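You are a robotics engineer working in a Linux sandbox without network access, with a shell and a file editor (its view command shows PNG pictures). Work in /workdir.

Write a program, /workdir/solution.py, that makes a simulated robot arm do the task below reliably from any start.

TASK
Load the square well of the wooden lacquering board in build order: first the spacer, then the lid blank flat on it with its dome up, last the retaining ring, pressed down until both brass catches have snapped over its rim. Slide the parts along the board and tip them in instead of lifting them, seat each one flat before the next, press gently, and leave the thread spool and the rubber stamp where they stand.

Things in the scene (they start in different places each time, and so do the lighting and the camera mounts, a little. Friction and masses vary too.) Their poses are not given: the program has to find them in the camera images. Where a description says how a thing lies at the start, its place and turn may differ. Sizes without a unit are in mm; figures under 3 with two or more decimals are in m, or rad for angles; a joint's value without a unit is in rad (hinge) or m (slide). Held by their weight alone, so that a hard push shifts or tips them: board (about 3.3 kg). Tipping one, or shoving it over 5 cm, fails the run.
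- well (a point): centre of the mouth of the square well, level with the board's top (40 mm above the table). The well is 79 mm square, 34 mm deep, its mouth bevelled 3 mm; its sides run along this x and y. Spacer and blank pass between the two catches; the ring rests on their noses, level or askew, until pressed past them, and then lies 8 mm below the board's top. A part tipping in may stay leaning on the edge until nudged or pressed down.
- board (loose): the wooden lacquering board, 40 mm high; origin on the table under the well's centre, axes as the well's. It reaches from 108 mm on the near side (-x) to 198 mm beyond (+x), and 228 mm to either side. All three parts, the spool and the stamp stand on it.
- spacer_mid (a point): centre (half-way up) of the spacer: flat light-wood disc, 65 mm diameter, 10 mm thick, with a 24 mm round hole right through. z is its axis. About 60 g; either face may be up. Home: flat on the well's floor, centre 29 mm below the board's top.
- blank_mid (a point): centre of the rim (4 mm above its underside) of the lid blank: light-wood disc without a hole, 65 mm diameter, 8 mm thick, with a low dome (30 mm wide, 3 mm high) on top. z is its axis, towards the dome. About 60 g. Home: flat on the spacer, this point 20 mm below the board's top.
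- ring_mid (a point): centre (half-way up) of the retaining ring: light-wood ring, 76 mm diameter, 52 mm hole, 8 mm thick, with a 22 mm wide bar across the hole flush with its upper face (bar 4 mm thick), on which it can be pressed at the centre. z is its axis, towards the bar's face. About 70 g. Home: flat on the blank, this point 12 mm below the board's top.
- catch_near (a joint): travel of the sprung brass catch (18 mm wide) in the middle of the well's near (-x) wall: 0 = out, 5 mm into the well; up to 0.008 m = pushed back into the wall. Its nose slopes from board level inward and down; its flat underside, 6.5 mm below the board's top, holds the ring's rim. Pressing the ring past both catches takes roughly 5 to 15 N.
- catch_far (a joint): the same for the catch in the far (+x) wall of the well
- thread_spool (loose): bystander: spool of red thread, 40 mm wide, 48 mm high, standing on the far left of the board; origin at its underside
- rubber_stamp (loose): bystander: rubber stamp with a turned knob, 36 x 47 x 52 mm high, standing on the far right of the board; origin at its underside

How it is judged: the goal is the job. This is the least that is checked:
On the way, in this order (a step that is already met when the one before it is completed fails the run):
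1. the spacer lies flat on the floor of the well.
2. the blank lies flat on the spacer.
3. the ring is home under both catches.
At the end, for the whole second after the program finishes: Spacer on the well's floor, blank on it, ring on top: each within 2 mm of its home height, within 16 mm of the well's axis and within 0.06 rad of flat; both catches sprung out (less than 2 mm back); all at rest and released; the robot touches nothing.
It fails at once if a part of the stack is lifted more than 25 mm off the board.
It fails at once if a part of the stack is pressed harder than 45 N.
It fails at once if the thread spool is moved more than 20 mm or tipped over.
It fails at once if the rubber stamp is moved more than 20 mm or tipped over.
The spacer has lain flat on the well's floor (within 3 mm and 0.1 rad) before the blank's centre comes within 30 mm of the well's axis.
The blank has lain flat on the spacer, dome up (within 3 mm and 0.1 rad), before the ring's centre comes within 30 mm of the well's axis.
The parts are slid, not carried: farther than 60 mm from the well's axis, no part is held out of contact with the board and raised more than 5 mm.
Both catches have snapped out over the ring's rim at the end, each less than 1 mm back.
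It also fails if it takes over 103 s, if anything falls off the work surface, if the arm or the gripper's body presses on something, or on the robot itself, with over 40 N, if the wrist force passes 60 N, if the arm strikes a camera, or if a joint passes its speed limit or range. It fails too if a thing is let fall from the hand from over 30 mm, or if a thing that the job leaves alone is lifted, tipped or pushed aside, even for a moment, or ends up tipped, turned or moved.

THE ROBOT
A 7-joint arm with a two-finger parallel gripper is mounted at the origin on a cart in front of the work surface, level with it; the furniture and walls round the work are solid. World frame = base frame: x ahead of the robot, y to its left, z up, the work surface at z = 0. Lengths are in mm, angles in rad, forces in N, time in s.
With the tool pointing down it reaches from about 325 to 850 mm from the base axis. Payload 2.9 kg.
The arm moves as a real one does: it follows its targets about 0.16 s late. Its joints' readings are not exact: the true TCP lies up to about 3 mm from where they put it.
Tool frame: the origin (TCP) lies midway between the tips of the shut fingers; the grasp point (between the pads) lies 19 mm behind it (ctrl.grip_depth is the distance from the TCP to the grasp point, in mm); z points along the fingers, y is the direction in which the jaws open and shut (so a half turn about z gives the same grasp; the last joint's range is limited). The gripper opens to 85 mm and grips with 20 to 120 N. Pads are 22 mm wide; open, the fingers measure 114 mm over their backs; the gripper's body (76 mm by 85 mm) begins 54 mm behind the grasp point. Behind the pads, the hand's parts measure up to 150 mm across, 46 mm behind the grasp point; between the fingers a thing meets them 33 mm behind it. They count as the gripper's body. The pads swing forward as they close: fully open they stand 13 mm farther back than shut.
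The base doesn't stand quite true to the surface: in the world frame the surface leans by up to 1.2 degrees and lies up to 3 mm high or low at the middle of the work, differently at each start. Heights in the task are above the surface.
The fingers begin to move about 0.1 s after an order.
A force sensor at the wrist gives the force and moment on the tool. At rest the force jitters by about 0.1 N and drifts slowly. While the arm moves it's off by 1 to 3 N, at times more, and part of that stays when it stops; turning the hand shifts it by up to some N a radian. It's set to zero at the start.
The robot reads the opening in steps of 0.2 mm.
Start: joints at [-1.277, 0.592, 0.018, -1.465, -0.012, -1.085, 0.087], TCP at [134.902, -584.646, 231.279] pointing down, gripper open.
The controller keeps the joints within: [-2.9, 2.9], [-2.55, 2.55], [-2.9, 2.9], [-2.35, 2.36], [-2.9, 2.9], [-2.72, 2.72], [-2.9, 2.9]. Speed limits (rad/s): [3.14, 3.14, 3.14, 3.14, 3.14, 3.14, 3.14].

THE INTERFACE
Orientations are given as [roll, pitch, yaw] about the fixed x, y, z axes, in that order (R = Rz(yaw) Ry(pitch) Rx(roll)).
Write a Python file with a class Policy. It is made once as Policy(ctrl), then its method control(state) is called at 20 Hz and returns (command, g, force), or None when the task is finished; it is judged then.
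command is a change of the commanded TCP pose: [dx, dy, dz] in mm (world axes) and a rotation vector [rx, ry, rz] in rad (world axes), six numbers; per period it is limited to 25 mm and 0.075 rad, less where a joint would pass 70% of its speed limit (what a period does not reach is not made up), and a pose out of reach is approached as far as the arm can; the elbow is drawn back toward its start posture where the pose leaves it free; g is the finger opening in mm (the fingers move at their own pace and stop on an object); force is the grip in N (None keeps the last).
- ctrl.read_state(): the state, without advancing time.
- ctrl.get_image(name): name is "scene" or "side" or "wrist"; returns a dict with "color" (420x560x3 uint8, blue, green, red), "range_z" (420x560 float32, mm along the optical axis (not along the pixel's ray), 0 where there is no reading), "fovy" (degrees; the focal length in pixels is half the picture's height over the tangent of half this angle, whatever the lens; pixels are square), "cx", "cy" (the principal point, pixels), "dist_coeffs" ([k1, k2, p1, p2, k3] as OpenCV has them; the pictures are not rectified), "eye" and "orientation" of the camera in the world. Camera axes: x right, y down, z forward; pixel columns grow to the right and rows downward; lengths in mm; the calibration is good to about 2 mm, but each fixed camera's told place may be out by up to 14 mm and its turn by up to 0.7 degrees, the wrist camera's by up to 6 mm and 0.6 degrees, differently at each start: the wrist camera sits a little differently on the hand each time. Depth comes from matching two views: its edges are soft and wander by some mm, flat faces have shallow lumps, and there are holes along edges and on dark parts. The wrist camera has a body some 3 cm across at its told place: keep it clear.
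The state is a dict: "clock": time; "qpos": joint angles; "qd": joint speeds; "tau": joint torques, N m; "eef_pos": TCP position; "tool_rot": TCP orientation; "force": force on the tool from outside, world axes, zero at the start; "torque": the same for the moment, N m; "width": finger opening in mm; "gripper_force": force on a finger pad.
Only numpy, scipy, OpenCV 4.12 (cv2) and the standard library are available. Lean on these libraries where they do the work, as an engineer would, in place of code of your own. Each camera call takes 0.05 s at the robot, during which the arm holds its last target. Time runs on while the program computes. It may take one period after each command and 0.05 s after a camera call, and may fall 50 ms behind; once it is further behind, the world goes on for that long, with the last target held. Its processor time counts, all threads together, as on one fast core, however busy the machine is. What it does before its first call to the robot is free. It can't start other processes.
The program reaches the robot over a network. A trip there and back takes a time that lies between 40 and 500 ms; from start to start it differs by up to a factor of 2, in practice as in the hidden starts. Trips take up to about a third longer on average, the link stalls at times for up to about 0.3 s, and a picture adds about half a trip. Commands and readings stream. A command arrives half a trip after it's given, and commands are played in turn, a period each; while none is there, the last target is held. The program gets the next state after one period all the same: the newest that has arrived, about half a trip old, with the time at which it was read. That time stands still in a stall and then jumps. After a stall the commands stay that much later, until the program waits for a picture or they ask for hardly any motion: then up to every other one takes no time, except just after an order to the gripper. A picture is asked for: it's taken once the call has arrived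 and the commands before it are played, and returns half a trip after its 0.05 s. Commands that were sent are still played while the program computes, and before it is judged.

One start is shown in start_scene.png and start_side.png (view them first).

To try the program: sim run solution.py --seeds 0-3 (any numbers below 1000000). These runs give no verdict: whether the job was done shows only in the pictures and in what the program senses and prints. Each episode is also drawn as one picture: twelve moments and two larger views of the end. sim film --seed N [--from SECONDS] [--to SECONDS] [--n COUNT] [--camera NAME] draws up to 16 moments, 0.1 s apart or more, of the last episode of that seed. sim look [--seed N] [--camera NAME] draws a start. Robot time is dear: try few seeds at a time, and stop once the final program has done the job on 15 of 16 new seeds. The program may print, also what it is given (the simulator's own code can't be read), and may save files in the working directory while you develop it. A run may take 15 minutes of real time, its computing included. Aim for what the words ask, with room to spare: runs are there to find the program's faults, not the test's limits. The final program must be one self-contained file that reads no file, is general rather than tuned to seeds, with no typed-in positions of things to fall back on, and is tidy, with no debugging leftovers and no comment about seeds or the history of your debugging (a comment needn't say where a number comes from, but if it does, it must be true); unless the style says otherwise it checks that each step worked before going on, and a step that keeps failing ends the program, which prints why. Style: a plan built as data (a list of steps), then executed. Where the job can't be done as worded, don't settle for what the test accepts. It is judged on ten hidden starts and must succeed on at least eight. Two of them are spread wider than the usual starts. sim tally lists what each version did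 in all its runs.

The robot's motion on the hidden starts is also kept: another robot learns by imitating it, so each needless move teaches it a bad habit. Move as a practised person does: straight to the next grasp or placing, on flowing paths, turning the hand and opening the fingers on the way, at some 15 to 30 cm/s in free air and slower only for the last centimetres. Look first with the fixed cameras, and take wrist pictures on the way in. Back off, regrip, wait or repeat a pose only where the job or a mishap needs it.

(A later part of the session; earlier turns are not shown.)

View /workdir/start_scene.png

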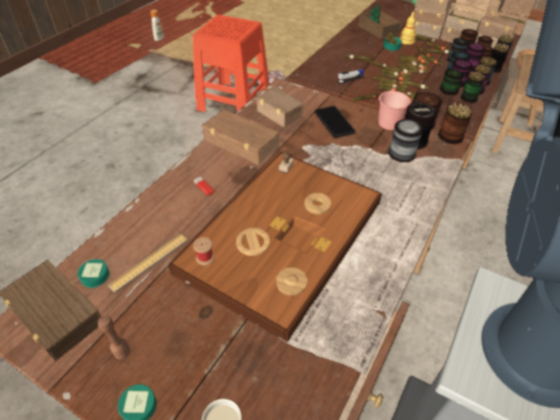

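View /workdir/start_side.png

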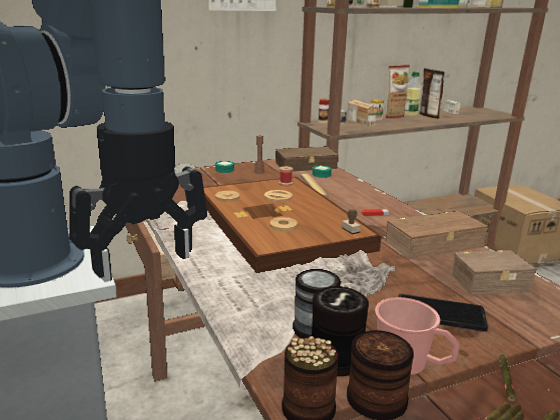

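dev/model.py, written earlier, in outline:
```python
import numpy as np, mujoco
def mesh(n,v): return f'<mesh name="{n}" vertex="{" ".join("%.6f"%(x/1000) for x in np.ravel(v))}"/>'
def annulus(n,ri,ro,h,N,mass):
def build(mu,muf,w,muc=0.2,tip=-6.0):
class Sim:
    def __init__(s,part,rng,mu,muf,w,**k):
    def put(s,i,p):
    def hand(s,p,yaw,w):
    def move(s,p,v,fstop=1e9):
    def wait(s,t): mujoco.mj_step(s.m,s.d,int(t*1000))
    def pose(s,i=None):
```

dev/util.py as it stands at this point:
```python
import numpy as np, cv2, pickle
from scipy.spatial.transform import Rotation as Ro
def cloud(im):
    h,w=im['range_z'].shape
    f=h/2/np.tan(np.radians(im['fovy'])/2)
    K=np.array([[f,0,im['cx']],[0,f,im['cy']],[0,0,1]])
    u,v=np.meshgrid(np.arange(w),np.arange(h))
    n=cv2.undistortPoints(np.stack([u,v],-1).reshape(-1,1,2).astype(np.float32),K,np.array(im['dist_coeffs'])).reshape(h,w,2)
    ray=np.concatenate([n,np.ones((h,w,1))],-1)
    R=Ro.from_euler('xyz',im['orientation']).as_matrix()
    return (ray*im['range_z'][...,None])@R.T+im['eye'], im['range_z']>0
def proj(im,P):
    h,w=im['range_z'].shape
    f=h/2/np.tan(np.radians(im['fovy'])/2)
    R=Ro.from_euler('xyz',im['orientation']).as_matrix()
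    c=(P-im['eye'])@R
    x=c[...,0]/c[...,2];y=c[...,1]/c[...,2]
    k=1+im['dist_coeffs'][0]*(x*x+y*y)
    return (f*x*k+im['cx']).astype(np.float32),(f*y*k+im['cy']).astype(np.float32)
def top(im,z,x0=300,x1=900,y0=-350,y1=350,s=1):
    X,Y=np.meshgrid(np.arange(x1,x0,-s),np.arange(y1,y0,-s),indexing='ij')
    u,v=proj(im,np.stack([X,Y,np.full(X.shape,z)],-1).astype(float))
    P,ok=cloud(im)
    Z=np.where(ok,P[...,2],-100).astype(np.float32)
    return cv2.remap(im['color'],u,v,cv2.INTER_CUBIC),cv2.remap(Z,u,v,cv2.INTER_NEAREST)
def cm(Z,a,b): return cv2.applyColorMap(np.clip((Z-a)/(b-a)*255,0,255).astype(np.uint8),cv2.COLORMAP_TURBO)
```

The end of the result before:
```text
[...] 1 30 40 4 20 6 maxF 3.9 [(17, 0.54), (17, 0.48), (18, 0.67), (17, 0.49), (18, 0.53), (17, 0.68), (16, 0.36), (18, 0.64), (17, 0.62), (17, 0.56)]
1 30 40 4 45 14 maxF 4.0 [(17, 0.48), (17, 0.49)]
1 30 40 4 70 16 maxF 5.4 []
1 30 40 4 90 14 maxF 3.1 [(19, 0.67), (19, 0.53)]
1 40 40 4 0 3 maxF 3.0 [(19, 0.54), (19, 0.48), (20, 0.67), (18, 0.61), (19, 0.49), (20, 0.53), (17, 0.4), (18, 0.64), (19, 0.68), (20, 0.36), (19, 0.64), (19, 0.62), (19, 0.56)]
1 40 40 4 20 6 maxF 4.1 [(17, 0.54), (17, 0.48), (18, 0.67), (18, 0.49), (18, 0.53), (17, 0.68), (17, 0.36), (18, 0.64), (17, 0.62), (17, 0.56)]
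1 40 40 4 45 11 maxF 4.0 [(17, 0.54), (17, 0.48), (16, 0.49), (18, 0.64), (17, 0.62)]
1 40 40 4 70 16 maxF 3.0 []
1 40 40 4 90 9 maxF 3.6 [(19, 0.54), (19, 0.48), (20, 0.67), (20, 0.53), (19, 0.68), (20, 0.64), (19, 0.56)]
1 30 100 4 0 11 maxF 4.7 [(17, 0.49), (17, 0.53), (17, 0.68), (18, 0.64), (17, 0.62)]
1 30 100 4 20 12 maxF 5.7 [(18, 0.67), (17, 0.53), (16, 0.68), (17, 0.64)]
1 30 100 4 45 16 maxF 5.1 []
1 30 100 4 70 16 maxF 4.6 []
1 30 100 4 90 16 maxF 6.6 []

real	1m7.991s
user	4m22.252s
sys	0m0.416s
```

```bash
cd /workdir; cat > dev/e2.py <<'E'
import sys; sys.path.insert(0,'dev')
from model import *
from multiprocessing import Pool
def trial(a):
    part,ang,w,v,path,lat,seed=a
    rng=np.random.default_rng(seed); mu=rng.uniform(.25,.75); muf=rng.uniform(.6,1.1)
    s=Sim(part,rng,mu,muf,w); u=-np.array([np.cos(np.radians(ang)),np.sin(np.radians(ang))]); n=np.array([-u[1],u[0]])
    e=rng.uniform(-lat,lat); z=rng.uniform(-1.2,1.2); el=rng.uniform(-1.5,1.5); back=11+np.sqrt(RAD[part]**2-w*w/4)
    s.put(part,[*(-u*75+n*e),TH[part]/2]); s.hand([*(-u*(76+back)+n*e),z+2.7],np.arctan2(u[1],u[0]),w); s.wait(.05)
    for a,h in path:
        if not s.move([*(u*(a+el)+n*e),h+z],v,15): break
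    s.wait(.2); s.move(s.d.ctrl[:3]*1000+[0,0,30],100); s.wait(.3)
    p,t=s.pose()
    return s.home(),t,max(s.fmax),mu
if __name__=='__main__':
  with Pool(4) as P:
    for part in (0,1):
      for w,v,path in((30,50,[(-34,2.7)]),(30,50,[(-28,2.7)]),(30,80,[(-28,2.7)]),(30,50,[(-22,2.7),(-14,-6)]),(24,80,[(-30,2.7)])):
        for ang in (0,20,45,70,90):
            r=P.map(trial,[(part,ang,w,v,path,2,i) for i in range(24)])
            print(part,w,v,path,ang,sum(x[0] for x in r),'maxF %.1f'%max(x[2] for x in r),[(round(x[1]),round(x[3],2)) for x in r if not x[0]],flush=True)
E
time python3 dev/e2.py
```

```text
0 30 50 [(-34, 2.7)] 0 8 maxF 4.2 [(26, 0.57), (27, 0.51), (28, 0.72), (27, 0.65), (27, 0.52), (28, 0.69), (27, 0.73), (27, 0.38), (27, 0.68), (28, 0.67), (27, 0.6), (28, 0.53), (26, 0.67), (27, 0.46), (27, 0.64), (26, 0.6)]
0 30 50 [(-34, 2.7)] 20 12 maxF 4.2 [(26, 0.57), (26, 0.51), (26, 0.72), (26, 0.52), (26, 0.69), (26, 0.73), (26, 0.68), (26, 0.67), (26, 0.6), (26, 0.53), (26, 0.46), (26, 0.43)]
0 30 50 [(-34, 2.7)] 45 20 maxF 5.0 [(26, 0.51), (34, 0.73), (26, 0.46), (26, 0.43)]
0 30 50 [(-34, 2.7)] 70 18 maxF 5.0 [(25, 0.72), (24, 0.69), (22, 0.73), (23, 0.68), (23, 0.67), (24, 0.67)]
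0 30 50 [(-34, 2.7)] 90 19 maxF 4.3 [(26, 0.72), (26, 0.69), (24, 0.73), (25, 0.68), (22, 0.67)]
0 30 50 [(-28, 2.7)] 0 6 maxF 4.8 [(28, 0.51), (28, 0.72), (26, 0.65), (27, 0.52), (26, 0.41), (28, 0.69), (27, 0.73), (27, 0.38), (27, 0.68), (28, 0.67), (27, 0.6), (28, 0.53), (27, 0.67), (27, 0.45), (27, 0.46), (27, 0.64), (26, 0.43), (26, 0.6)]
0 30 50 [(-28, 2.7)] 20 16 maxF 4.5 [(26, 0.57), (26, 0.72), (26, 0.52), (26, 0.69), (26, 0.67), (26, 0.53), (26, 0.46), (26, 0.43)]
0 30 50 [(-28, 2.7)] 45 22 maxF 5.5 [(26, 0.51), (26, 0.43)]
0 30 50 [(-28, 2.7)] 70 20 maxF 3.7 [(23, 0.72), (22, 0.73), (24, 0.67), (22, 0.67)]
0 30 50 [(-28, 2.7)] 90 19 maxF 4.2 [(26, 0.72), (25, 0.65), (26, 0.73), (24, 0.68), (27, 0.67)]
0 30 80 [(-28, 2.7)] 0 8 maxF 7.5 [(26, 0.57), (27, 0.51), (28, 0.72), (26, 0.65), (27, 0.52), (27, 0.69), (27, 0.73), (27, 0.68), (27, 0.67), (27, 0.6), (27, 0.53), (26, 0.67), (26, 0.45), (27, 0.46), (26, 0.64), (27, 0.43)]
0 30 80 [(-28, 2.7)] 20 19 maxF 5.3 [(26, 0.72), (26, 0.52), (26, 0.69), (26, 0.67), (26, 0.53)]
0 30 80 [(-28, 2.7)] 45 24 maxF 6.6 []
0 30 80 [(-28, 2.7)] 70 22 maxF 4.1 [(24, 0.72), (23, 0.73)]
0 30 80 [(-28, 2.7)] 90 23 maxF 4.8 [(22, 0.72)]
0 30 50 [(-22, 2.7), (-14, -6)] 0 24 maxF 4.8 []
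0 30 50 [(-22, 2.7), (-14, -6)] 20 24 maxF 4.5 []
0 30 50 [(-22, 2.7), (-14, -6)] 45 24 maxF 16.2 []
0 30 50 [(-22, 2.7), (-14, -6)] 70 22 maxF 4.1 [(18, 0.72), (20, 0.73)]
0 30 50 [(-22, 2.7), (-14, -6)] 90 20 maxF 4.1 [(21, 0.72), (22, 0.69), (21, 0.73), (21, 0.67)]
0 24 80 [(-30, 2.7)] 0 13 maxF 4.0 [(27, 0.51), (27, 0.72), (26, 0.52), (27, 0.69), (26, 0.73), (27, 0.68), (26, 0.67), (27, 0.6), (26, 0.53), (26, 0.46), (26, 0.43)]
0 24 80 [(-30, 2.7)] 20 23 maxF 4.3 [(26, 0.69)]
0 24 80 [(-30, 2.7)] 45 24 maxF 3.3 []
0 24 80 [(-30, 2.7)] 70 23 maxF 3.5 [(24, 0.73)]
0 24 80 [(-30, 2.7)] 90 22 maxF 4.3 [(24, 0.72), (21, 0.73)]
1 30 50 [(-34, 2.7)] 0 4 maxF 4.3 [(18, 0.57), (17, 0.51), (19, 0.72), (17, 0.65), (18, 0.52), (18, 0.56), (17, 0.41), (17, 0.69), (18, 0.73), (17, 0.38), (19, 0.68), (18, 0.67), (18, 0.6), (16, 0.53), (18, 0.67), (18, 0.45), (17, 0.46), (18, 0.39), (19, 0.64), (18, 0.6)]
1 30 50 [(-34, 2.7)] 20 12 maxF 5.9 [(17, 0.57), (16, 0.51), (18, 0.72), (17, 0.52), (17, 0.56), (17, 0.73), (17, 0.38), (18, 0.68), (16, 0.67), (18, 0.67), (18, 0.64), (17, 0.6)]
1 30 50 [(-34, 2.7)] 45 18 maxF 5.2 [(17, 0.52), (17, 0.56), (16, 0.73), (17, 0.67), (16, 0.39), (17, 0.6)]
1 30 50 [(-34, 2.7)] 70 24 maxF 4.8 []
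1 30 50 [(-34, 2.7)] 90 23 maxF 4.6 [(19, 0.72)]
1 30 50 [(-28, 2.7)] 0 5 maxF 4.7 [(18, 0.57), (18, 0.51), (19, 0.72), (17, 0.65), (18, 0.52), (19, 0.56), (17, 0.69), (18, 0.73), (18, 0.38), (19, 0.68), (17, 0.67), (18, 0.6), (16, 0.53), (18, 0.67), (18, 0.45), (17, 0.46), (18, 0.39), (19, 0.64), (18, 0.6)]
1 30 50 [(-28, 2.7)] 20 10 maxF 4.2 [(17, 0.57), (16, 0.51), (18, 0.72), (17, 0.52), (17, 0.56), (16, 0.73), (16, 0.38), (18, 0.68), (16, 0.67), (16, 0.6), (18, 0.67), (17, 0.45), (18, 0.64), (17, 0.6)]
1 30 50 [(-28, 2.7)] 45 23 maxF 4.7 [(17, 0.67)]
1 30 50 [(-28, 2.7)] 70 24 maxF 4.2 []
1 30 50 [(-28, 2.7)] 90 24 maxF 5.9 []
1 30 80 [(-28, 2.7)] 0 10 maxF 6.3 [(18, 0.57), (17, 0.51), (18, 0.72), (16, 0.65), (18, 0.52), (17, 0.56), (17, 0.73), (19, 0.68), (18, 0.67), (17, 0.6), (18, 0.67), (16, 0.45), (19, 0.64), (17, 0.6)]
1 30 80 [(-28, 2.7)] 20 17 maxF 5.6 [(16, 0.57), (16, 0.52), (16, 0.56), (18, 0.68), (17, 0.67), (17, 0.64), (17, 0.6)]
1 30 80 [(-28, 2.7)] 45 23 maxF 6.4 [(17, 0.56)]
1 30 80 [(-28, 2.7)] 70 24 maxF 5.5 []
1 30 80 [(-28, 2.7)] 90 24 maxF 6.1 []
1 30 50 [(-22, 2.7), (-14, -6)] 0 24 maxF 3.8 []
1 30 50 [(-22, 2.7), (-14, -6)] 20 24 maxF 4.8 []
1 30 50 [(-22, 2.7), (-14, -6)] 45 24 maxF 16.1 []
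1 30 50 [(-22, 2.7), (-14, -6)] 70 24 maxF 4.5 []
1 30 50 [(-22, 2.7), (-14, -6)] 90 24 maxF 4.7 []
1 24 80 [(-30, 2.7)] 0 12 maxF 4.9 [(16, 0.57), (18, 0.72), (16, 0.52), (17, 0.56), (17, 0.73), (18, 0.68), (17, 0.67), (17, 0.6), (17, 0.67), (17, 0.45), (18, 0.64), (18, 0.6)]
1 24 80 [(-30, 2.7)] 20 16 maxF 5.1 [(17, 0.51), (16, 0.52), (17, 0.56), (16, 0.73), (17, 0.68), (16, 0.67), (17, 0.67), (18, 0.64)]
1 24 80 [(-30, 2.7)] 45 21 maxF 6.5 [(16, 0.51), (16, 0.56), (17, 0.67)]
1 24 80 [(-30, 2.7)] 70 24 maxF 6.3 []
1 24 80 [(-30, 2.7)] 90 24 maxF 6.5 []

real	3m11.748s
user	12m29.847s
sys	0m0.689s
```

```bash
cd /workdir; cat > dev/e3.py <<'E'
import sys; sys.path.insert(0,'dev')
from model import *
from multiprocessing import Pool
def trial(a):
    ang,w,v,end,lat,seed=a; part=2
    rng=np.random.default_rng(seed); mu=rng.uniform(.25,.75); muf=rng.uniform(.6,1.1)
    s=Sim(part,rng,mu,muf,w,muc=rng.uniform(.1,.4)); u=-np.array([np.cos(np.radians(ang)),np.sin(np.radians(ang))]); n=np.array([-u[1],u[0]])
    e=rng.uniform(-lat,lat); z=rng.uniform(-1.2,1.2); el=rng.uniform(-1,1); back=11+np.sqrt(RAD[part]**2-w*w/4)
    s.put(part,[*(-u*75+n*e),TH[part]/2]); s.hand([*(-u*(76+back)+n*e),z+2.7],np.arctan2(u[1],u[0]),w); s.wait(.05)
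    s.move([*(u*(end-back+el)+n*e),2.7+z],v,15)
    s.wait(.2); s.move(s.d.ctrl[:3]*1000+[0,0,20],100); s.wait(.1)
    p,t=s.pose(); f1=s.fmax[0]; s.fmax[:]=0
    s.d.ctrl[4:]=0; s.move([*(u*el+n*e),20],150); s.move([*(u*el+n*e),-10],30,25); s.wait(.2); s.move([*(u*el+n*e),20],100); s.wait(.1)
    return s.home(),t,f1,mu,p[:2]@u,p[2],s.fmax[1],s.pose()
if __name__=='__main__':
  with Pool(4) as P:
      for w,v,end in((24,40,0),(24,40,-3)):
        for ang in (0,15,30,45,60,75,90):
            r=P.map(trial,[(ang,w,v,end,1.5,i) for i in range(16)])
            print(w,v,end,ang,'ok',sum(x[0] for x in r),'F',[round(x[2]) for x in r],'\n    tilt',[round(x[1]) for x in r],'along',[round(x[4]) for x in r],'\n    fail',[(round(x[3],2),x[7][0].round().tolist(),round(x[7][1])) for x in r if not x[0]],flush=True)
E
time python3 dev/e3.py
```

```text
24 40 0 0 ok 15 F [2, 3, 1, 1, 3, 3, 1, 2, 1, 3, 4, 1, 1, 4, 2, 3] 
    tilt [10, 10, 9, 10, 11, 10, 10, 10, 9, 12, 11, 9, 10, 11, 11, 10] along [1, 1, 1, 1, -1, -1, 2, -2, 2, -2, -1, 2, 1, -2, -1, 1] 
    fail [(0.69, [1.0, -0.0, -6.0], 11)]
24 40 0 15 ok 16 F [2, 2, 1, 1, 3, 3, 1, 2, 1, 3, 3, 1, 1, 4, 3, 3] 
    tilt [10, 10, 9, 10, 11, 10, 10, 10, 9, 12, 11, 9, 10, 11, 11, 10] along [1, 1, 1, 1, -1, 0, 1, -1, 1, -2, -1, 2, 1, -1, -1, 0] 
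    fail []
24 40 0 30 ok 14 F [2, 2, 1, 0, 4, 4, 1, 2, 1, 2, 3, 1, 1, 4, 2, 2] 
    tilt [10, 10, 9, 10, 11, 10, 10, 14, 9, 11, 11, 9, 10, 14, 11, 10] along [1, 1, 1, 1, -1, 0, 1, -5, 1, 0, -1, 1, 1, -4, -1, 1] 
    fail [(0.56, [4.0, 1.0, -4.0], 12), (0.68, [4.0, 1.0, -5.0], 12)]
24 40 0 45 ok 13 F [2, 2, 2, 1, 3, 3, 1, 3, 2, 3, 3, 1, 2, 4, 3, 3] 
    tilt [10, 10, 9, 10, 12, 12, 10, 14, 11, 11, 11, 9, 11, 14, 10, 10] along [1, 1, 0, 0, -1, -3, 0, -4, -1, -1, 0, 1, 1, -5, 0, 1] 
    fail [(0.65, [3.0, 1.0, -5.0], 11), (0.56, [4.0, 2.0, -3.0], 14), (0.68, [4.0, 3.0, -3.0], 14)]
24 40 0 60 ok 10 F [2, 2, 2, 1, 3, 3, 2, 2, 1, 3, 3, 2, 2, 4, 3, 3] 
    tilt [10, 10, 12, 9, 12, 12, 11, 12, 10, 12, 11, 12, 10, 2, 12, 12] along [1, 2, -2, 1, -3, -2, 0, -3, -1, -1, -1, -2, 1, -2, -2, -1] 
    fail [(0.38, [-1.0, 1.0, -6.0], 9), (0.72, [3.0, 1.0, -5.0], 12), (0.65, [1.0, -0.0, -6.0], 10), (0.56, [1.0, 1.0, -5.0], 10), (0.69, [1.0, -1.0, -6.0], 11), (0.67, [0.0, -0.0, -6.0], 11)]
24 40 0 75 ok 11 F [2, 3, 1, 1, 3, 4, 2, 2, 1, 2, 4, 2, 1, 4, 3, 2] 
    tilt [10, 10, 11, 10, 15, 8, 10, 1, 0, 5, 13, 11, 5, 1, 9, 7] along [1, 1, -1, 1, -1, 0, 0, -1, -1, -1, -1, 0, -1, -2, 0, 0] 
    fail [(0.38, [-1.0, 0.0, -6.0], 9), (0.72, [2.0, -0.0, -6.0], 11), (0.65, [1.0, -0.0, -6.0], 10), (0.69, [1.0, 1.0, -6.0], 11), (0.73, [2.0, -1.0, -6.0], 11)]
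24 40 0 90 ok 9 F [2, 2, 3, 2, 3, 3, 2, 2, 2, 3, 2, 3, 2, 4, 2, 3] 
    tilt [10, 11, 10, 10, 6, 12, 10, 12, 9, 12, 12, 10, 12, 1, 11, 1] along [1, 0, -1, 0, 0, -1, -1, 0, 0, -1, 1, -1, -1, -2, 0, -1] 
    fail [(0.51, [-1.0, -0.0, -5.0], 10), (0.65, [1.0, 1.0, -5.0], 11), (0.56, [0.0, 0.0, -7.0], 11), (0.73, [1.0, -1.0, -6.0], 11), (0.31, [-8.0, 2.0, -4.0], 13), (0.38, [6.0, 1.0, -4.0], 12), (0.6, [2.0, 1.0, -6.0], 11)]
24 40 -3 0 ok 7 F [2, 2, 1, 1, 3, 2, 1, 2, 1, 3, 2, 1, 1, 4, 2, 2] 
    tilt [10, 10, 11, 10, 12, 12, 12, 12, 9, 13, 12, 9, 10, 12, 12, 10] along [1, 1, -3, 1, -4, -4, -5, -4, 2, -5, -4, 2, 1, -5, -3, 1] 
    fail [(0.38, [-1.0, -0.0, -6.0], 9), (0.72, [3.0, -1.0, -5.0], 12), (0.65, [4.0, -0.0, -5.0], 12), (0.52, [5.0, 1.0, -4.0], 12), (0.56, [4.0, 1.0, -4.0], 12), (0.69, [4.0, -0.0, -5.0], 13), (0.73, [3.0, -1.0, -5.0], 12), (0.68, [5.0, 1.0, -4.0], 12), (0.67, [3.0, -1.0, -5.0], 12)]
24 40 -3 15 ok 8 F [2, 2, 1, 1, 3, 4, 1, 3, 1, 2, 3, 0, 1, 3, 3, 2] 
    tilt [10, 10, 11, 10, 13, 12, 10, 12, 9, 13, 12, 9, 10, 12, 12, 11] along [1, 1, -3, 1, -4, -4, 1, -3, 1, -5, -3, 2, 1, -4, -2, 0] 
    fail [(0.38, [-1.0, -0.0, -6.0], 9), (0.72, [4.0, -0.0, -5.0], 12), (0.65, [3.0, -0.0, -5.0], 11), (0.56, [3.0, -1.0, -5.0], 11), (0.69, [4.0, 1.0, -5.0], 13), (0.73, [3.0, -0.0, -5.0], 12), (0.68, [4.0, 0.0, -5.0], 12), (0.67, [1.0, -1.0, -6.0], 11)]
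24 40 -3 30 ok 7 F [2, 2, 1, 0, 3, 4, 1, 2, 1, 3, 3, 1, 1, 5, 2, 3] 
    tilt [10, 10, 11, 10, 12, 12, 14, 14, 9, 12, 12, 9, 10, 14, 12, 11] along [1, 1, -3, 1, -3, -4, -4, -4, 1, -3, -3, 1, 1, -5, -3, -2] 
    fail [(0.38, [-1.0, 1.0, -6.0], 9), (0.72, [3.0, 1.0, -5.0], 12), (0.65, [3.0, 1.0, -5.0], 11), (0.52, [3.0, 2.0, -3.0], 13), (0.56, [3.0, 2.0, -3.0], 13), (0.69, [2.0, 1.0, -6.0], 12), (0.73, [2.0, 1.0, -5.0], 12), (0.68, [4.0, 2.0, -3.0], 14), (0.67, [0.0, 1.0, -6.0], 11)]
24 40 -3 45 ok 6 F [2, 2, 1, 1, 3, 4, 1, 2, 1, 3, 3, 1, 1, 4, 3, 3] 
    tilt [10, 10, 11, 10, 13, 12, 14, 14, 14, 16, 14, 9, 10, 14, 12, 14] along [1, 1, -3, 0, -4, -4, -5, -5, -4, -5, -3, 1, 1, -5, -3, -4] 
    fail [(0.72, [3.0, 1.0, -5.0], 12), (0.65, [3.0, 2.0, -5.0], 11), (0.52, [3.0, 3.0, -3.0], 14), (0.56, [3.0, 3.0, -3.0], 14), (0.41, [3.0, 2.0, -3.0], 13), (0.69, [3.0, 3.0, -3.0], 16), (0.73, [2.0, 1.0, -5.0], 12), (0.68, [3.0, 3.0, -3.0], 14), (0.67, [1.0, 2.0, -6.0], 11), (0.6, [3.0, 2.0, -3.0], 14)]
24 40 -3 60 ok 5 F [2, 2, 1, 1, 3, 3, 1, 3, 1, 2, 3, 1, 1, 4, 3, 3] 
    tilt [10, 10, 14, 13, 14, 14, 14, 14, 9, 16, 14, 14, 10, 5, 12, 11] along [1, 0, -4, -3, -4, -4, -4, -5, 0, -4, -3, -3, 0, -4, -3, -1] 
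    fail [(0.38, [3.0, 1.0, -5.0], 11), (0.29, [-1.0, 1.0, -7.0], 10), (0.72, [4.0, 2.0, -3.0], 14), (0.65, [3.0, 2.0, -3.0], 14), (0.52, [3.0, 2.0, -3.0], 14), (0.56, [3.0, 3.0, -3.0], 14), (0.69, [3.0, 3.0, -4.0], 15), (0.73, [3.0, 1.0, -5.0], 12), (0.31, [-1.0, 1.0, -6.0], 9), (0.68, [4.0, 3.0, -3.0], 14), (0.67, [1.0, 1.0, -6.0], 11)]
24 40 -3 75 ok 4 F [2, 2, 1, 1, 3, 4, 2, 2, 1, 3, 4, 1, 1, 4, 3, 2] 
    tilt [10, 10, 14, 10, 6, 4, 5, 4, 4, 5, 14, 9, 5, 5, 3, 4] along [0, 0, -3, -1, -3, -4, -4, -4, -4, -4, -3, -1, -4, -4, -3, -3] 
    fail [(0.38, [3.0, 1.0, -5.0], 11), (0.72, [4.0, 2.0, -3.0], 14), (0.65, [4.0, 3.0, -3.0], 14), (0.52, [-0.0, 4.0, -5.0], 12), (0.56, [-0.0, 4.0, -5.0], 12), (0.41, [-0.0, 3.0, -5.0], 11), (0.69, [5.0, 4.0, -3.0], 16), (0.73, [3.0, 1.0, -5.0], 12), (0.38, [-0.0, 4.0, -4.0], 12), (0.68, [-0.0, 4.0, -4.0], 12), (0.67, [-0.0, 3.0, -5.0], 12), (0.6, [4.0, 2.0, -3.0], 14)]
24 40 -3 90 ok 3 F [2, 2, 3, 3, 3, 3, 2, 3, 2, 3, 3, 3, 2, 4, 3, 2] 
    tilt [9, 14, 10, 12, 6, 3, 14, 4, 14, 15, 15, 8, 10, 5, 8, 3] along [0, -3, -1, 0, -3, -3, -3, -4, -3, -3, -3, -4, -1, -4, -4, -3] 
    fail [(0.51, [-3.0, 3.0, -3.0], 14), (0.29, [6.0, -0.0, -4.0], 12), (0.72, [0.0, 3.0, -5.0], 11), (0.65, [0.0, 3.0, -5.0], 11), (0.52, [3.0, 3.0, -3.0], 14), (0.56, [-0.0, 4.0, -5.0], 12), (0.41, [-2.0, 0.0, -7.0], 9), (0.69, [3.0, 2.0, -4.0], 15), (0.73, [3.0, 2.0, -4.0], 14), (0.31, [-0.0, 4.0, -5.0], 11), (0.68, [0.0, 4.0, -4.0], 12), (0.67, [0.0, 4.0, -5.0], 12), (0.6, [-0.0, 3.0, -5.0], 11)]

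real	1m37.151s
user	5m57.087s
sys	0m0.207s
```

```bash
cd /workdir; cat > dev/v4.py <<'E'
import sys,glob; sys.path.insert(0,'dev')
from util import *
np.set_printoptions(precision=2,suppress=True,linewidth=200)
from scipy.spatial import cKDTree
log,ims=pickle.load(open('dev/data/probe_22850.pkl','rb'))
P=np.array([l[1] for l in log]); off=np.array([134.902,-584.646,231.279])-log[0][0]['eef_pos']; print(off)
P=P+off
t=np.arange(len(P)); tt=np.arange(0,len(P)-1,.02); D=np.stack([np.interp(tt,t,P[:,k]) for k in range(3)],1)
for i in list(range(30,270,2)):
    st=log[i][0]; m=(tt<=i)&(tt>i-14); d=np.linalg.norm(D[m]-st['eef_pos'],axis=1); j=d.argmin()
    print(i,round(st['clock'],2),st['eef_pos'],'lag %.1f'%(i-tt[m][j]),st['eef_pos']-D[m][j],st['qd'],st['tau'][[0,1,3]],np.degrees(st['tool_rot'][1]).round(2))
E
python3 dev/v4.py
```

```text
[-1.2  -1.49  6.15]
30 1.74 [ 290.87 -419.32  253.86] lag 8.6 [ 0.79 -1.18  2.08] [ 0.58 -0.13 -0.03 -0.14  0.    0.01  0.71] [  31.33 -107.03    6.58] -0.48
32 1.84 [ 310.13 -398.75  256.43] lag 8.6 [ 0.84 -1.22  2.11] [ 0.57 -0.11 -0.02 -0.1  -0.    0.    0.71] [  29.11 -103.42    7.21] -0.52
34 1.94 [ 329.08 -379.21  258.88] lag 8.6 [ 1.28 -1.55  2.12] [ 0.53 -0.08 -0.   -0.05  0.   -0.    0.68] [  27.03 -101.14    7.48] -0.6
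36 2.03 [ 345.63 -362.61  260.94] lag 8.8 [ 1.89 -2.05  2.06] [ 0.48 -0.05  0.   -0.02  0.    0.    0.64] [  25.05 -100.54    7.6 ] -0.7
38 2.12 [ 360.69 -347.76  262.82] lag 8.9 [ 2.55 -2.64  2.04] [ 0.43 -0.03  0.    0.   -0.    0.    0.57] [  23.43 -100.47    8.45] -0.8
40 2.25 [ 377.54 -329.89  264.3 ] lag 8.4 [ 2.7  -2.7   1.32] [ 0.35 -0.01  0.    0.   -0.    0.    0.46] [  21.11 -101.12   18.01] -0.86
42 2.34 [ 385.95 -318.29  264.63] lag 8.6 [ 1.49 -1.41  0.38] [ 0.28 -0.    0.   -0.    0.   -0.07  0.37] [  18.99 -102.2    27.17] -0.74
44 2.45 [ 392.33 -307.59  264.57] lag 8.6 [-0.34  0.47 -0.77] [ 0.18 -0.   -0.   -0.    0.   -0.06  0.24] [ 16.12 -94.31  40.81] -0.56
46 2.55 [ 395.13 -302.58  265.52] lag 9.2 [-1.39  1.36 -0.32] [ 0.08  0.   -0.    0.06 -0.04 -0.04  0.12] [ 16.42 -79.77  40.64] -0.53
48 2.65 [ 397.93 -301.32  266.97] lag 9.6 [-0.6   0.46  0.86] [ 0.07  0.   -0.    0.01 -0.01  0.    0.09] [ 27.97 -77.41  34.58] -0.67
50 2.74 [ 400.41 -297.58  266.72] lag 8.7 [0.79 0.02 1.19] [ 0.14  0.   -0.    0.01 -0.01  0.    0.13] [ 34.78 -95.04  13.64] -0.66
52 2.83 [ 404.47 -290.15  266.21] lag 8.8 [ 3.22 -0.33  1.91] [ 0.23 -0.02  0.   -0.11  0.    0.    0.21] [  36.83 -120.2    -5.49] -0.61
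54 2.93 [ 404.53 -274.56  261.99] lag 8.5 [ 0.06 -0.04  0.11] [ 0.32 -0.07 -0.   -0.23 -0.    0.15  0.29] [  36.92 -119.34    3.95] -0.28
56 3.04 [ 409.2  -255.55  259.  ] lag 8.3 [ 0.72 -0.06  0.12] [ 0.4  -0.09 -0.01 -0.21  0.    0.13  0.38] [  36.22 -107.41    3.21] -0.31
58 3.14 [ 413.43 -235.66  256.42] lag 8.4 [ 0.74 -0.16  0.7 ] [ 0.47 -0.08 -0.01 -0.23 -0.    0.15  0.46] [  36.91 -103.13    2.58] -0.35
60 3.24 [ 418.29 -212.66  252.98] lag 8.4 [ 0.77 -0.11  0.88] [ 0.53 -0.07 -0.   -0.23  0.    0.15  0.53] [  36.38 -100.25    3.32] -0.35
62 3.35 [ 423.59 -185.76  248.87] lag 8.3 [ 0.42 -0.03  1.  ] [ 0.57 -0.05  0.   -0.21 -0.03  0.15  0.59] [ 35.69 -96.88   3.99] -0.37
64 3.45 [ 428.43 -160.36  245.02] lag 8.5 [-0.03  0.19  1.13] [ 0.59 -0.03 -0.   -0.18 -0.01  0.15  0.63] [ 34.79 -93.81   4.56] -0.48
66 3.52 [ 431.71 -142.91  242.33] lag 9.2 [-0.4   0.35  1.17] [ 0.6  -0.01  0.   -0.15 -0.02  0.14  0.65] [ 33.82 -92.14   5.04] -0.53
68 3.64 [ 438.9  -108.49  237.39] lag 8.8 [-0.43  0.44  1.65] [ 0.6  -0.    0.06 -0.1  -0.02  0.12  0.66] [ 32.8  -64.35   6.06] -0.58
70 3.74 [445.68 -80.22 235.08] lag 8.8 [0.43 0.62 3.77] [ 0.58  0.    0.06 -0.05 -0.02  0.1   0.64] [ 30.77 -15.17   6.31] -0.59
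72 3.85 [452.96 -50.48 233.21] lag 8.7 [1.47 0.71 6.59] [ 0.54  0.06  0.06  0.   -0.02  0.08  0.61] [28.43  6.28  6.78] -0.58
74 3.94 [456.98 -26.37 229.09] lag 8.9 [0.46 0.91 6.24] [ 0.5   0.11  0.06  0.   -0.02  0.06  0.57] [27.44 -3.91 17.83] -0.56
76 4.03 [458.74  -4.03 223.86] lag 9.1 [-2.42  1.26  4.48] [ 0.45  0.13  0.06 -0.   -0.02  0.05  0.52] [ 25.86 -11.    36.87] -0.58
78 4.12 [460.09  16.08 218.97] lag 9.4 [-5.23  1.57  2.71] [ 0.4   0.13  0.05  0.08 -0.02  0.03  0.45] [ 24.51 -15.74  41.71] -0.62
80 4.23 [465.06  37.26 215.71] lag 9.3 [-4.74  1.52  2.82] [ 0.33  0.12  0.04  0.11 -0.01  0.02  0.37] [ 22.53 -18.74  37.03] -0.63
82 4.69 [477.57  77.6  206.33] lag 4.2 [-1.    0.21  0.01] [ 0.01  0.01 -0.    0.01  0.    0.01  0.01] [ 21.76 -30.42  35.92] -0.63
84 4.82 [478.29  77.88 206.43] lag 6.0 [-0.35  0.11  0.16] [ 0.   -0.   -0.    0.01  0.    0.    0.  ] [ 23.47 -23.21  36.08] -0.62
86 4.91 [478.64  78.01 206.53] lag 7.8 [-0.04  0.06  0.29] [ 0.01  0.   -0.    0.01  0.    0.    0.  ] [ 25.01 -20.91  36.45] -0.61
88 5.03 [479.    79.08 206.34] lag 9.0 [0.21 0.57 0.2 ] [ 0.03  0.01  0.    0.01 -0.   -0.    0.  ] [ 24.84 -21.37  36.52] -0.61
90 5.13 [479.35  80.1  206.08] lag 0.9 [0.55 1.59 0.  ] [ 0.03  0.01 -0.04  0.01 -0.   -0.   -0.  ] [ 22.48 -23.98  36.01] -0.63
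92 5.61 [479.07  78.65 206.08] lag 2.9 [0.27 0.14 0.  ] [ 0.    0.   -0.01  0.    0.    0.   -0.01] [ 23.21 -24.34  36.15] -0.58
94 5.7 [479.06  78.64 206.12] lag 5.0 [0.27 0.12 0.  ] [ 0.  0. -0. -0.  0.  0. -0.] [ 23.38 -24.37  36.14] -0.57
96 5.8 [479.02  78.56 206.12] lag 7.0 [ 0.23  0.05 -0.  ] [ 0.    0.   -0.01  0.    0.01  0.   -0.01] [ 28.1  -15.49  35.72] -0.56
98 5.9 [478.92  78.34 205.53] lag 8.1 [ 0.12 -0.17 -0.  ] [ 0.02  0.04 -0.03 -0.    0.02  0.07 -0.01] [24.37 -6.52 28.63] -0.57
100 5.99 [481.69  79.27 202.55] lag 8.6 [ 2.9   0.76 -0.01] [ 0.02  0.1  -0.03  0.    0.02  0.16 -0.02] [23.44 -3.33 10.4 ] -0.48
102 6.11 [484.74  80.26 194.14] lag 8.4 [ 5.95  1.75 -0.01] [ 0.02  0.16 -0.03 -0.11  0.03  0.24 -0.02] [ 22.92 -11.62  -3.57] -0.41
104 6.2 [481.87  79.55 183.1 ] lag 8.4 [ 3.08  1.04 -0.05] [ 0.01  0.17 -0.03 -0.14  0.03  0.25 -0.02] [ 23.73 -15.55   2.07] -0.49
106 6.28 [480.54  79.11 172.87] lag 8.8 [ 1.75  0.6  -0.01] [ 0.01  0.2  -0.02 -0.12  0.03  0.31 -0.03] [ 23.29 -12.94   1.83] -0.53
108 6.4 [480.1   79.   157.51] lag 8.5 [ 1.31  0.49 -0.  ] [ 0.01  0.22 -0.02 -0.1   0.03  0.32 -0.03] [ 23.56 -19.5    1.53] -0.54
110 6.5 [479.98  79.01 144.38] lag 8.5 [ 1.19  0.5  -0.03] [ 0.01  0.22 -0.02 -0.08  0.04  0.3  -0.03] [ 23.66 -28.41   0.76] -0.55
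112 6.61 [479.35  78.85 131.58] lag 8.3 [ 0.55  0.33 -0.03] [ 0.01  0.18 -0.02 -0.07  0.03  0.24 -0.03] [ 23.94 -38.2    1.33] -0.57
114 6.71 [478.75  78.61 122.63] lag 8.3 [-0.05  0.1   0.01] [ 0.01  0.13 -0.01 -0.04  0.03  0.17 -0.03] [ 24.25 -45.91   1.75] -0.59
116 6.78 [478.56  78.54 118.41] lag 8.9 [-0.24  0.03  0.01] [ 0.01  0.08 -0.02 -0.02  0.02  0.09 -0.02] [ 24.46 -50.5    1.77] -0.59
118 6.89 [478.72  78.52 116.41] lag 9.4 [-0.07  0.01 -0.  ] [ 0.01  0.01 -0.02  0.    0.02  0.02 -0.02] [ 24.18 -42.3    1.21] -0.58
120 6.99 [478.91  78.54 116.62] lag 11.7 [0.12 0.03 0.  ] [ 0.02  0.   -0.02  0.    0.02  0.   -0.02] [ 23.6  -33.88   3.07] -0.56
122 7.49 [476.95  78.01 115.28] lag 1.9 [-1.75 -0.32 -1.07] [ 0.01  0.   -0.    0.    0.   -0.   -0.  ] [ 23.4  -33.79  22.65] -0.61
124 7.6 [476.93  77.99 115.29] lag 3.9 [-1.77 -0.32 -1.08] [ 0.  0. -0.  0.  0. -0. -0.] [ 23.42 -34.64  26.79] -0.61
126 7.68 [476.95  77.99 115.31] lag 5.9 [-1.75 -0.32 -1.06] [-0.   -0.    0.    0.    0.    0.   -0.02] [ 23.27 -36.72  29.79] -0.61
128 7.79 [476.91  77.91 115.3 ] lag 7.8 [-1.77 -0.36 -1.1 ] [ 0.   0.   0.  -0.  -0.   0.  -0.1] [ 13.54 -53.45  30.7 ] -0.61
130 7.9 [476.92  77.94 115.31] lag 9.8 [-1.76 -0.35 -1.09] [ 0.    0.    0.    0.    0.   -0.   -0.27] [ -26.61 -113.18   20.35] -0.6
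132 7.97 [477.08  77.65 115.46] lag 11.5 [-1.53 -0.48 -1.11] [-0.07 -0.03  0.03 -0.01 -0.01 -0.01 -0.39] [ -32.14 -143.33    5.78] -0.56
134 8.08 [479.86  75.62 119.  ] lag 11.0 [ 2.17 -0.67  0.36] [-0.12 -0.13  0.11 -0.08 -0.11 -0.   -0.56] [ -27.89 -138.75   -5.38] -0.53
136 8.2 [478.94  72.04 123.76] lag 10.3 [ 3.11 -0.54  0.94] [-0.17 -0.17  0.14 -0.12 -0.13 -0.   -0.73] [ -28.23 -129.85   -1.5 ] -0.5
138 8.29 [478.16  68.44 128.41] lag 10.4 [ 4.17 -0.47  1.46] [-0.2  -0.2   0.16 -0.12 -0.14 -0.06 -0.85] [ -28.57 -126.77   -1.54] -0.52
140 8.4 [475.06  63.09 134.49] lag 9.9 [ 3.8  -0.35  1.4 ] [-0.23 -0.21  0.18 -0.13 -0.14 -0.06 -0.96] [ -28.39 -124.36   -1.02] -0.55
142 8.46 [473.61  60.06 138.01] lag 10.7 [ 3.9  -0.29  1.44] [-0.24 -0.22  0.19 -0.14 -0.14 -0.07 -1.02] [ -28.27 -122.83   -0.86] -0.57
144 8.6 [469.71  52.16 147.16] lag 9.7 [ 4.   -0.18  1.57] [-0.26 -0.23  0.19 -0.13 -0.11 -0.09 -1.12] [ -27.8  -118.25   -0.22] -0.63
146 8.7 [466.83  46.28 153.94] lag 9.7 [ 4.07 -0.16  1.71] [-0.27 -0.23  0.19 -0.12 -0.09 -0.1  -1.18] [ -27.25 -114.79    0.31] -0.69
148 8.79 [464.15  40.82 160.25] lag 9.8 [ 4.16 -0.09  1.8 ] [-0.26 -0.23  0.18 -0.11 -0.08 -0.11 -1.2 ] [ -26.64 -111.62    0.85] -0.75
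150 8.9 [460.99  34.35 167.67] lag 9.6 [ 4.26 -0.03  1.87] [-0.25 -0.22  0.16 -0.09 -0.05 -0.11 -1.21] [ -25.77 -107.9     1.38] -0.82
152 9.0 [458.14  28.52 174.33] lag 9.6 [ 4.33 -0.01  1.96] [-0.24 -0.2   0.14 -0.08 -0.03 -0.12 -1.19] [ -24.86 -104.54    1.87] -0.9
154 9.1 [455.43  22.94 180.69] lag 9.7 [4.42 0.   2.02] [-0.21 -0.18  0.11 -0.06 -0.01 -0.12 -1.14] [ -23.91 -101.34    2.32] -0.97
156 9.18 [453.31  18.59 185.65] lag 10.1 [4.51 0.06 2.03] [-0.19 -0.16  0.09 -0.04 -0.   -0.11 -1.08] [-22.99 -98.75   2.7 ] -1.02
158 9.3 [450.75  12.73 191.99] lag 9.8 [ 4.77 -0.14  2.  ] [-0.14 -0.13  0.05 -0.02  0.   -0.11 -0.95] [-21.86 -95.55   3.09] -1.12
160 9.39 [449.15   8.49 196.36] lag 10.0 [ 5.15 -0.43  1.93] [-0.1  -0.11  0.02 -0.01  0.   -0.09 -0.82] [-20.76 -93.13   3.33] -1.19
162 9.47 [448.09   5.36 199.43] lag 10.6 [ 5.5  -0.74  1.82] [-0.08 -0.08 -0.   -0.   -0.   -0.08 -0.7 ] [-20.01 -91.37   4.02] -1.24
164 9.59 [446.44   2.48 202.87] lag 10.8 [ 5.35 -0.6   1.87] [-0.01 -0.04 -0.    0.    0.01 -0.05 -0.46] [-18.24 -88.3   10.53] -1.22
166 9.68 [445.05   3.12 203.69] lag 12.5 [4.16 0.43 2.25] [ 0.01 -0.01 -0.04  0.    0.05 -0.03 -0.26] [  3.64 -88.43  17.81] -1.11
168 9.8 [440.76  -1.46 203.72] lag 12.2 [ 1.22 -1.47 -0.74] [ 0.03  0.   -0.12  0.    0.05 -0.05 -0.11] [ 30.99 -89.91  26.73] -0.69
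170 9.9 [437.94  -2.97 204.06] lag 0.0 [-0.93 -1.33 -2.09] [ 0.08 -0.   -0.1   0.    0.04 -0.02 -0.06] [ 27.   -81.    38.95] -0.48
172 10.38 [439.81  -1.38 208.64] lag 1.6 [0.85 0.42 2.49] [ 0.01  0.03 -0.    0.    0.   -0.01 -0.  ] [21.66 -7.43 34.79] -0.92
174 10.47 [439.26  -1.35 207.44] lag 4.5 [0.43 0.22 1.29] [ 0.    0.02 -0.    0.    0.   -0.   -0.  ] [ 23.13 -14.97  35.35] -0.75
176 10.56 [438.95  -1.46 206.64] lag 6.8 [0.14 0.07 0.49] [ 0.    0.02 -0.01  0.01  0.01 -0.   -0.02] [ 29.02 -13.98  35.98] -0.64
178 10.66 [438.92  -1.72 206.37] lag 7.8 [0.01 0.   0.23] [ 0.03  0.02 -0.04  0.02  0.02 -0.01 -0.15] [ 22.48 -11.11  36.24] -0.6
180 10.78 [439.58  -2.87 206.31] lag 7.9 [0.08 0.03 0.16] [-0.    0.02 -0.03  0.03  0.01 -0.01 -0.36] [  7.81 -12.66  35.55] -0.59
182 10.85 [440.25  -3.03 206.2 ] lag 9.4 [0.54 0.28 0.05] [ 0.    0.02  0.    0.03  0.01 -0.01 -0.51] [-24.42 -13.99  35.72] -0.57
184 10.96 [441.59  -4.59 206.3 ] lag 9.9 [0.99 0.51 0.15] [-0.1   0.02 -0.01  0.03 -0.   -0.01 -0.7 ] [-32.57 -12.92  35.54] -0.58
186 11.06 [442.56  -9.85 206.43] lag 9.1 [-0.34 -0.15  0.29] [-0.16  0.01  0.03  0.03  0.   -0.02 -0.85] [-29.41 -13.09  35.88] -0.55
188 11.18 [444.73 -14.46 206.27] lag 8.9 [-0.43 -0.24  0.13] [-0.19  0.02  0.1   0.04  0.   -0.02 -1.  ] [-28.92 -13.13  35.99] -0.56
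190 11.26 [446.64 -17.72 206.11] lag 9.5 [-0.21 -0.13 -0.03] [-0.21  0.02  0.11  0.04 -0.   -0.03 -1.09] [-28.48 -13.17  35.93] -0.59
192 11.37 [448.94 -22.27 205.86] lag 9.7 [-0.19 -0.11 -0.29] [-0.17  0.01  0.1   0.03 -0.04 -0.03 -0.95] [-26.85 -15.09  35.89] -0.63
194 11.47 [451.59 -27.52 205.95] lag 9.8 [-0.17 -0.09 -0.19] [-0.22  0.02  0.12  0.04 -0.04 -0.03 -1.14] [-29.47 -12.29  36.43] -0.65
196 11.57 [454.21 -32.55 205.96] lag 10.0 [-0.09 -0.05 -0.18] [-0.24  0.03  0.13  0.05 -0.05 -0.04 -1.21] [-28.01 -13.23  36.33] -0.67
198 11.68 [457.4  -38.93 205.89] lag 9.9 [-0.07 -0.07 -0.25] [-0.24  0.03  0.14  0.05 -0.05 -0.04 -1.24] [-26.67 -14.22  36.38] -0.69
200 11.74 [459.4  -42.89 205.86] lag 10.5 [-0.08 -0.03 -0.28] [-0.24  0.03  0.13  0.06 -0.05 -0.04 -1.24] [-26.2  -14.57  36.44] -0.7
202 11.88 [463.26 -50.66 205.79] lag 9.9 [-0.09 -0.07 -0.36] [-0.22  0.03  0.12  0.06 -0.05 -0.05 -1.19] [-25.09 -15.27  36.45] -0.73
204 11.97 [466.05 -56.22 205.74] lag 10.0 [-0.09 -0.05 -0.41] [-0.2   0.04  0.1   0.06 -0.04 -0.05 -1.12] [-24.2  -15.93  36.49] -0.75
206 12.04 [467.79 -59.75 205.7 ] lag 10.7 [-0.11 -0.05 -0.44] [-0.18  0.04  0.09  0.06 -0.04 -0.04 -1.07] [-23.66 -16.32  36.53] -0.76
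208 12.18 [471.   -66.14 205.64] lag 10.2 [-0.09 -0.06 -0.5 ] [-0.14  0.04  0.07  0.06 -0.03 -0.04 -0.92] [-22.27 -17.3   36.48] -0.78
210 12.28 [473.05 -70.25 205.59] lag 10.4 [-0.11 -0.04 -0.56] [-0.1   0.04  0.04  0.06 -0.02 -0.04 -0.79] [-21.14 -17.94  36.42] -0.79
212 12.38 [474.72 -73.65 205.54] lag 10.8 [-0.12 -0.08 -0.6 ] [-0.06  0.04  0.01  0.06 -0.   -0.03 -0.63] [-19.99 -18.65  36.37] -0.8
214 12.46 [475.92 -75.58 205.51] lag 11.6 [ 0.06  0.04 -0.64] [-0.03  0.03 -0.    0.06 -0.   -0.03 -0.49] [-18.43 -19.    36.39] -0.81
216 12.57 [477.93 -75.66 205.39] lag 13.1 [ 1.64  0.81 -0.75] [ 0.    0.03  0.    0.05 -0.   -0.01 -0.27] [ -1.18 -19.65  36.41] -0.85
218 12.66 [478.82 -77.95 205.48] lag 13.5 [ 1.43  0.72 -0.67] [-0.01  0.03 -0.1   0.04 -0.   -0.01 -0.14] [ 26.52 -20.34  36.12] -0.78
220 12.76 [478.26 -82.65 205.85] lag 0.0 [-0.35 -1.06  0.16] [ 0.06  0.02 -0.11  0.04  0.   -0.01 -0.08] [ 29.78 -20.08  36.57] -0.55
222 13.25 [478.8  -81.59 206.01] lag 2.7 [ 0.06 -0.07 -0.01] [ 0.01  0.   -0.01  0.01  0.01  0.   -0.  ] [ 21.6  -22.86  35.9 ] -0.55
224 13.36 [478.8  -81.46 206.07] lag 4.9 [ 0.02  0.04 -0.02] [-0. -0. -0. -0.  0.  0. -0.] [ 22.55 -22.6   36.12] -0.56
226 13.47 [478.75 -81.55 206.08] lag 6.8 [-0.01 -0.04  0.02] [ 0.01  0.   -0.02  0.    0.01  0.   -0.02] [ 27.83 -15.64  36.4 ] -0.56
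228 13.55 [478.29 -81.73 206.09] lag 8.4 [-0.39 -0.18  0.21] [ 0.05  0.02 -0.07  0.    0.03 -0.   -0.04] [26.19 -8.85 33.87] -0.56
230 13.68 [475.49 -82.6  203.46] lag 8.2 [-1.79 -0.35  0.85] [ 0.06  0.07 -0.11 -0.01  0.04  0.09 -0.06] [23.54 -9.27  8.45] -0.57
232 13.78 [478.25 -84.23 198.7 ] lag 9.0 [ 2.34 -1.29 -0.7 ] [ 0.06  0.1  -0.12 -0.13  0.04  0.29 -0.08] [ 22.95 -10.04  -6.96] -0.53
234 13.88 [472.85 -85.76 188.46] lag 8.4 [ 1.43 -0.58 -0.47] [ 0.04  0.13 -0.13 -0.21  0.05  0.29 -0.1 ] [ 22.33 -12.89   0.21] -0.56
236 13.95 [468.06 -87.27 179.92] lag 8.7 [ 0.42 -0.2  -0.19] [ 0.03  0.14 -0.12 -0.19  0.04  0.32 -0.1 ] [ 22.71 -13.75   1.58] -0.57
238 14.07 [461.96 -90.3  165.45] lag 8.3 [ 0.52 -0.14 -0.19] [ 0.02  0.16 -0.12 -0.2   0.05  0.37 -0.12] [ 22.22 -10.42  -1.43] -0.58
240 14.18 [456.6  -93.08 152.45] lag 8.4 [ 0.67 -0.16 -0.33] [ 0.01  0.19 -0.12 -0.21  0.06  0.4  -0.13] [ 22.08 -11.84  -1.56] -0.58
242 14.24 [452.69 -95.02 143.28] lag 9.1 [ 0.72 -0.12 -0.27] [ 0.01  0.2  -0.12 -0.21  0.06  0.41 -0.14] [ 22.04 -13.48  -1.56] -0.58
244 14.36 [445.81 -98.43 127.01] lag 8.7 [ 0.78 -0.06 -0.35] [ 0.    0.22 -0.1  -0.2   0.06  0.42 -0.14] [ 20.7  -16.76  -1.85] -0.58
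246 14.47 [ 439.62 -101.21  112.26] lag 8.6 [ 0.9   0.32 -0.39] [ 0.    0.22 -0.09 -0.18  0.07  0.4  -0.14] [ 13.54 -20.56  -2.15] -0.59
248 14.55 [ 435.15 -103.    101.54] lag 8.9 [ 0.96  0.79 -0.54] [ 0.    0.22 -0.08 -0.16  0.07  0.37 -0.14] [  6.75 -23.97  -2.31] -0.59
250 14.64 [ 430.71 -104.6    90.78] lag 9.1 [ 1.05  1.46 -0.72] [-0.    0.2  -0.07 -0.13  0.07  0.33 -0.13] [ -0.25 -28.23  -2.46] -0.6
252 14.76 [ 425.92 -106.3    79.2 ] lag 8.9 [ 1.13  2.2  -0.92] [-0.    0.16 -0.06 -0.1   0.07  0.27 -0.12] [-11.9  -36.48  -3.27] -0.6
254 14.85 [ 422.66 -107.45   72.4 ] lag 9.1 [ 0.8   2.51 -0.9 ] [-0.    0.12 -0.05 -0.07  0.07  0.19 -0.1 ] [-19.83 -40.67  -2.25] -0.6
256 14.93 [ 420.57 -108.48   68.44] lag 9.6 [ 0.47  2.36 -0.72] [ 0.    0.07 -0.05 -0.03  0.06  0.11 -0.09] [-20.73 -43.24  -1.87] -0.6
258 14.93 [ 420.57 -108.48   68.44] lag 11.6 [ 0.47  2.36 -0.72] [ 0.    0.07 -0.05 -0.03  0.06  0.11 -0.09] [-20.73 -43.24  -1.87] -0.6
260 15.18 [ 417.98 -111.65   66.39] lag 11.0 [-0.81 -0.16  0.24] [-0.    0.01 -0.04  0.    0.05  0.   -0.04] [  0.09 -29.49   5.  ] -0.57
262 16.5 [ 419.56 -111.67   66.1 ] lag 13.4 [ 0.68 -0.22 -0.24] [-0.  0.  0.  0.  0.  0.  0.] [ 22.79 -32.45  26.66] -0.54
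264 16.57 [ 419.59 -111.66   66.11] lag 14.0 [ 0.8  -0.17 -0.04] [ 0. -0.  0. -0.  0. -0. -0.] [ 22.79 -32.63  26.64] -0.54
266 16.7 [ 419.62 -111.79   66.15] lag 14.0 [ 0.83 -0.3   0.  ] [-0.    0.   -0.01  0.01  0.    0.   -0.05] [ 28.63 -28.86  27.36] -0.53
268 16.77 [ 419.8  -111.88   66.36] lag 14.0 [ 1.01 -0.39  0.21] [ 0.02 -0.   -0.02  0.01  0.04 -0.   -0.02] [ 24.17 -23.94  26.92] -0.53
```

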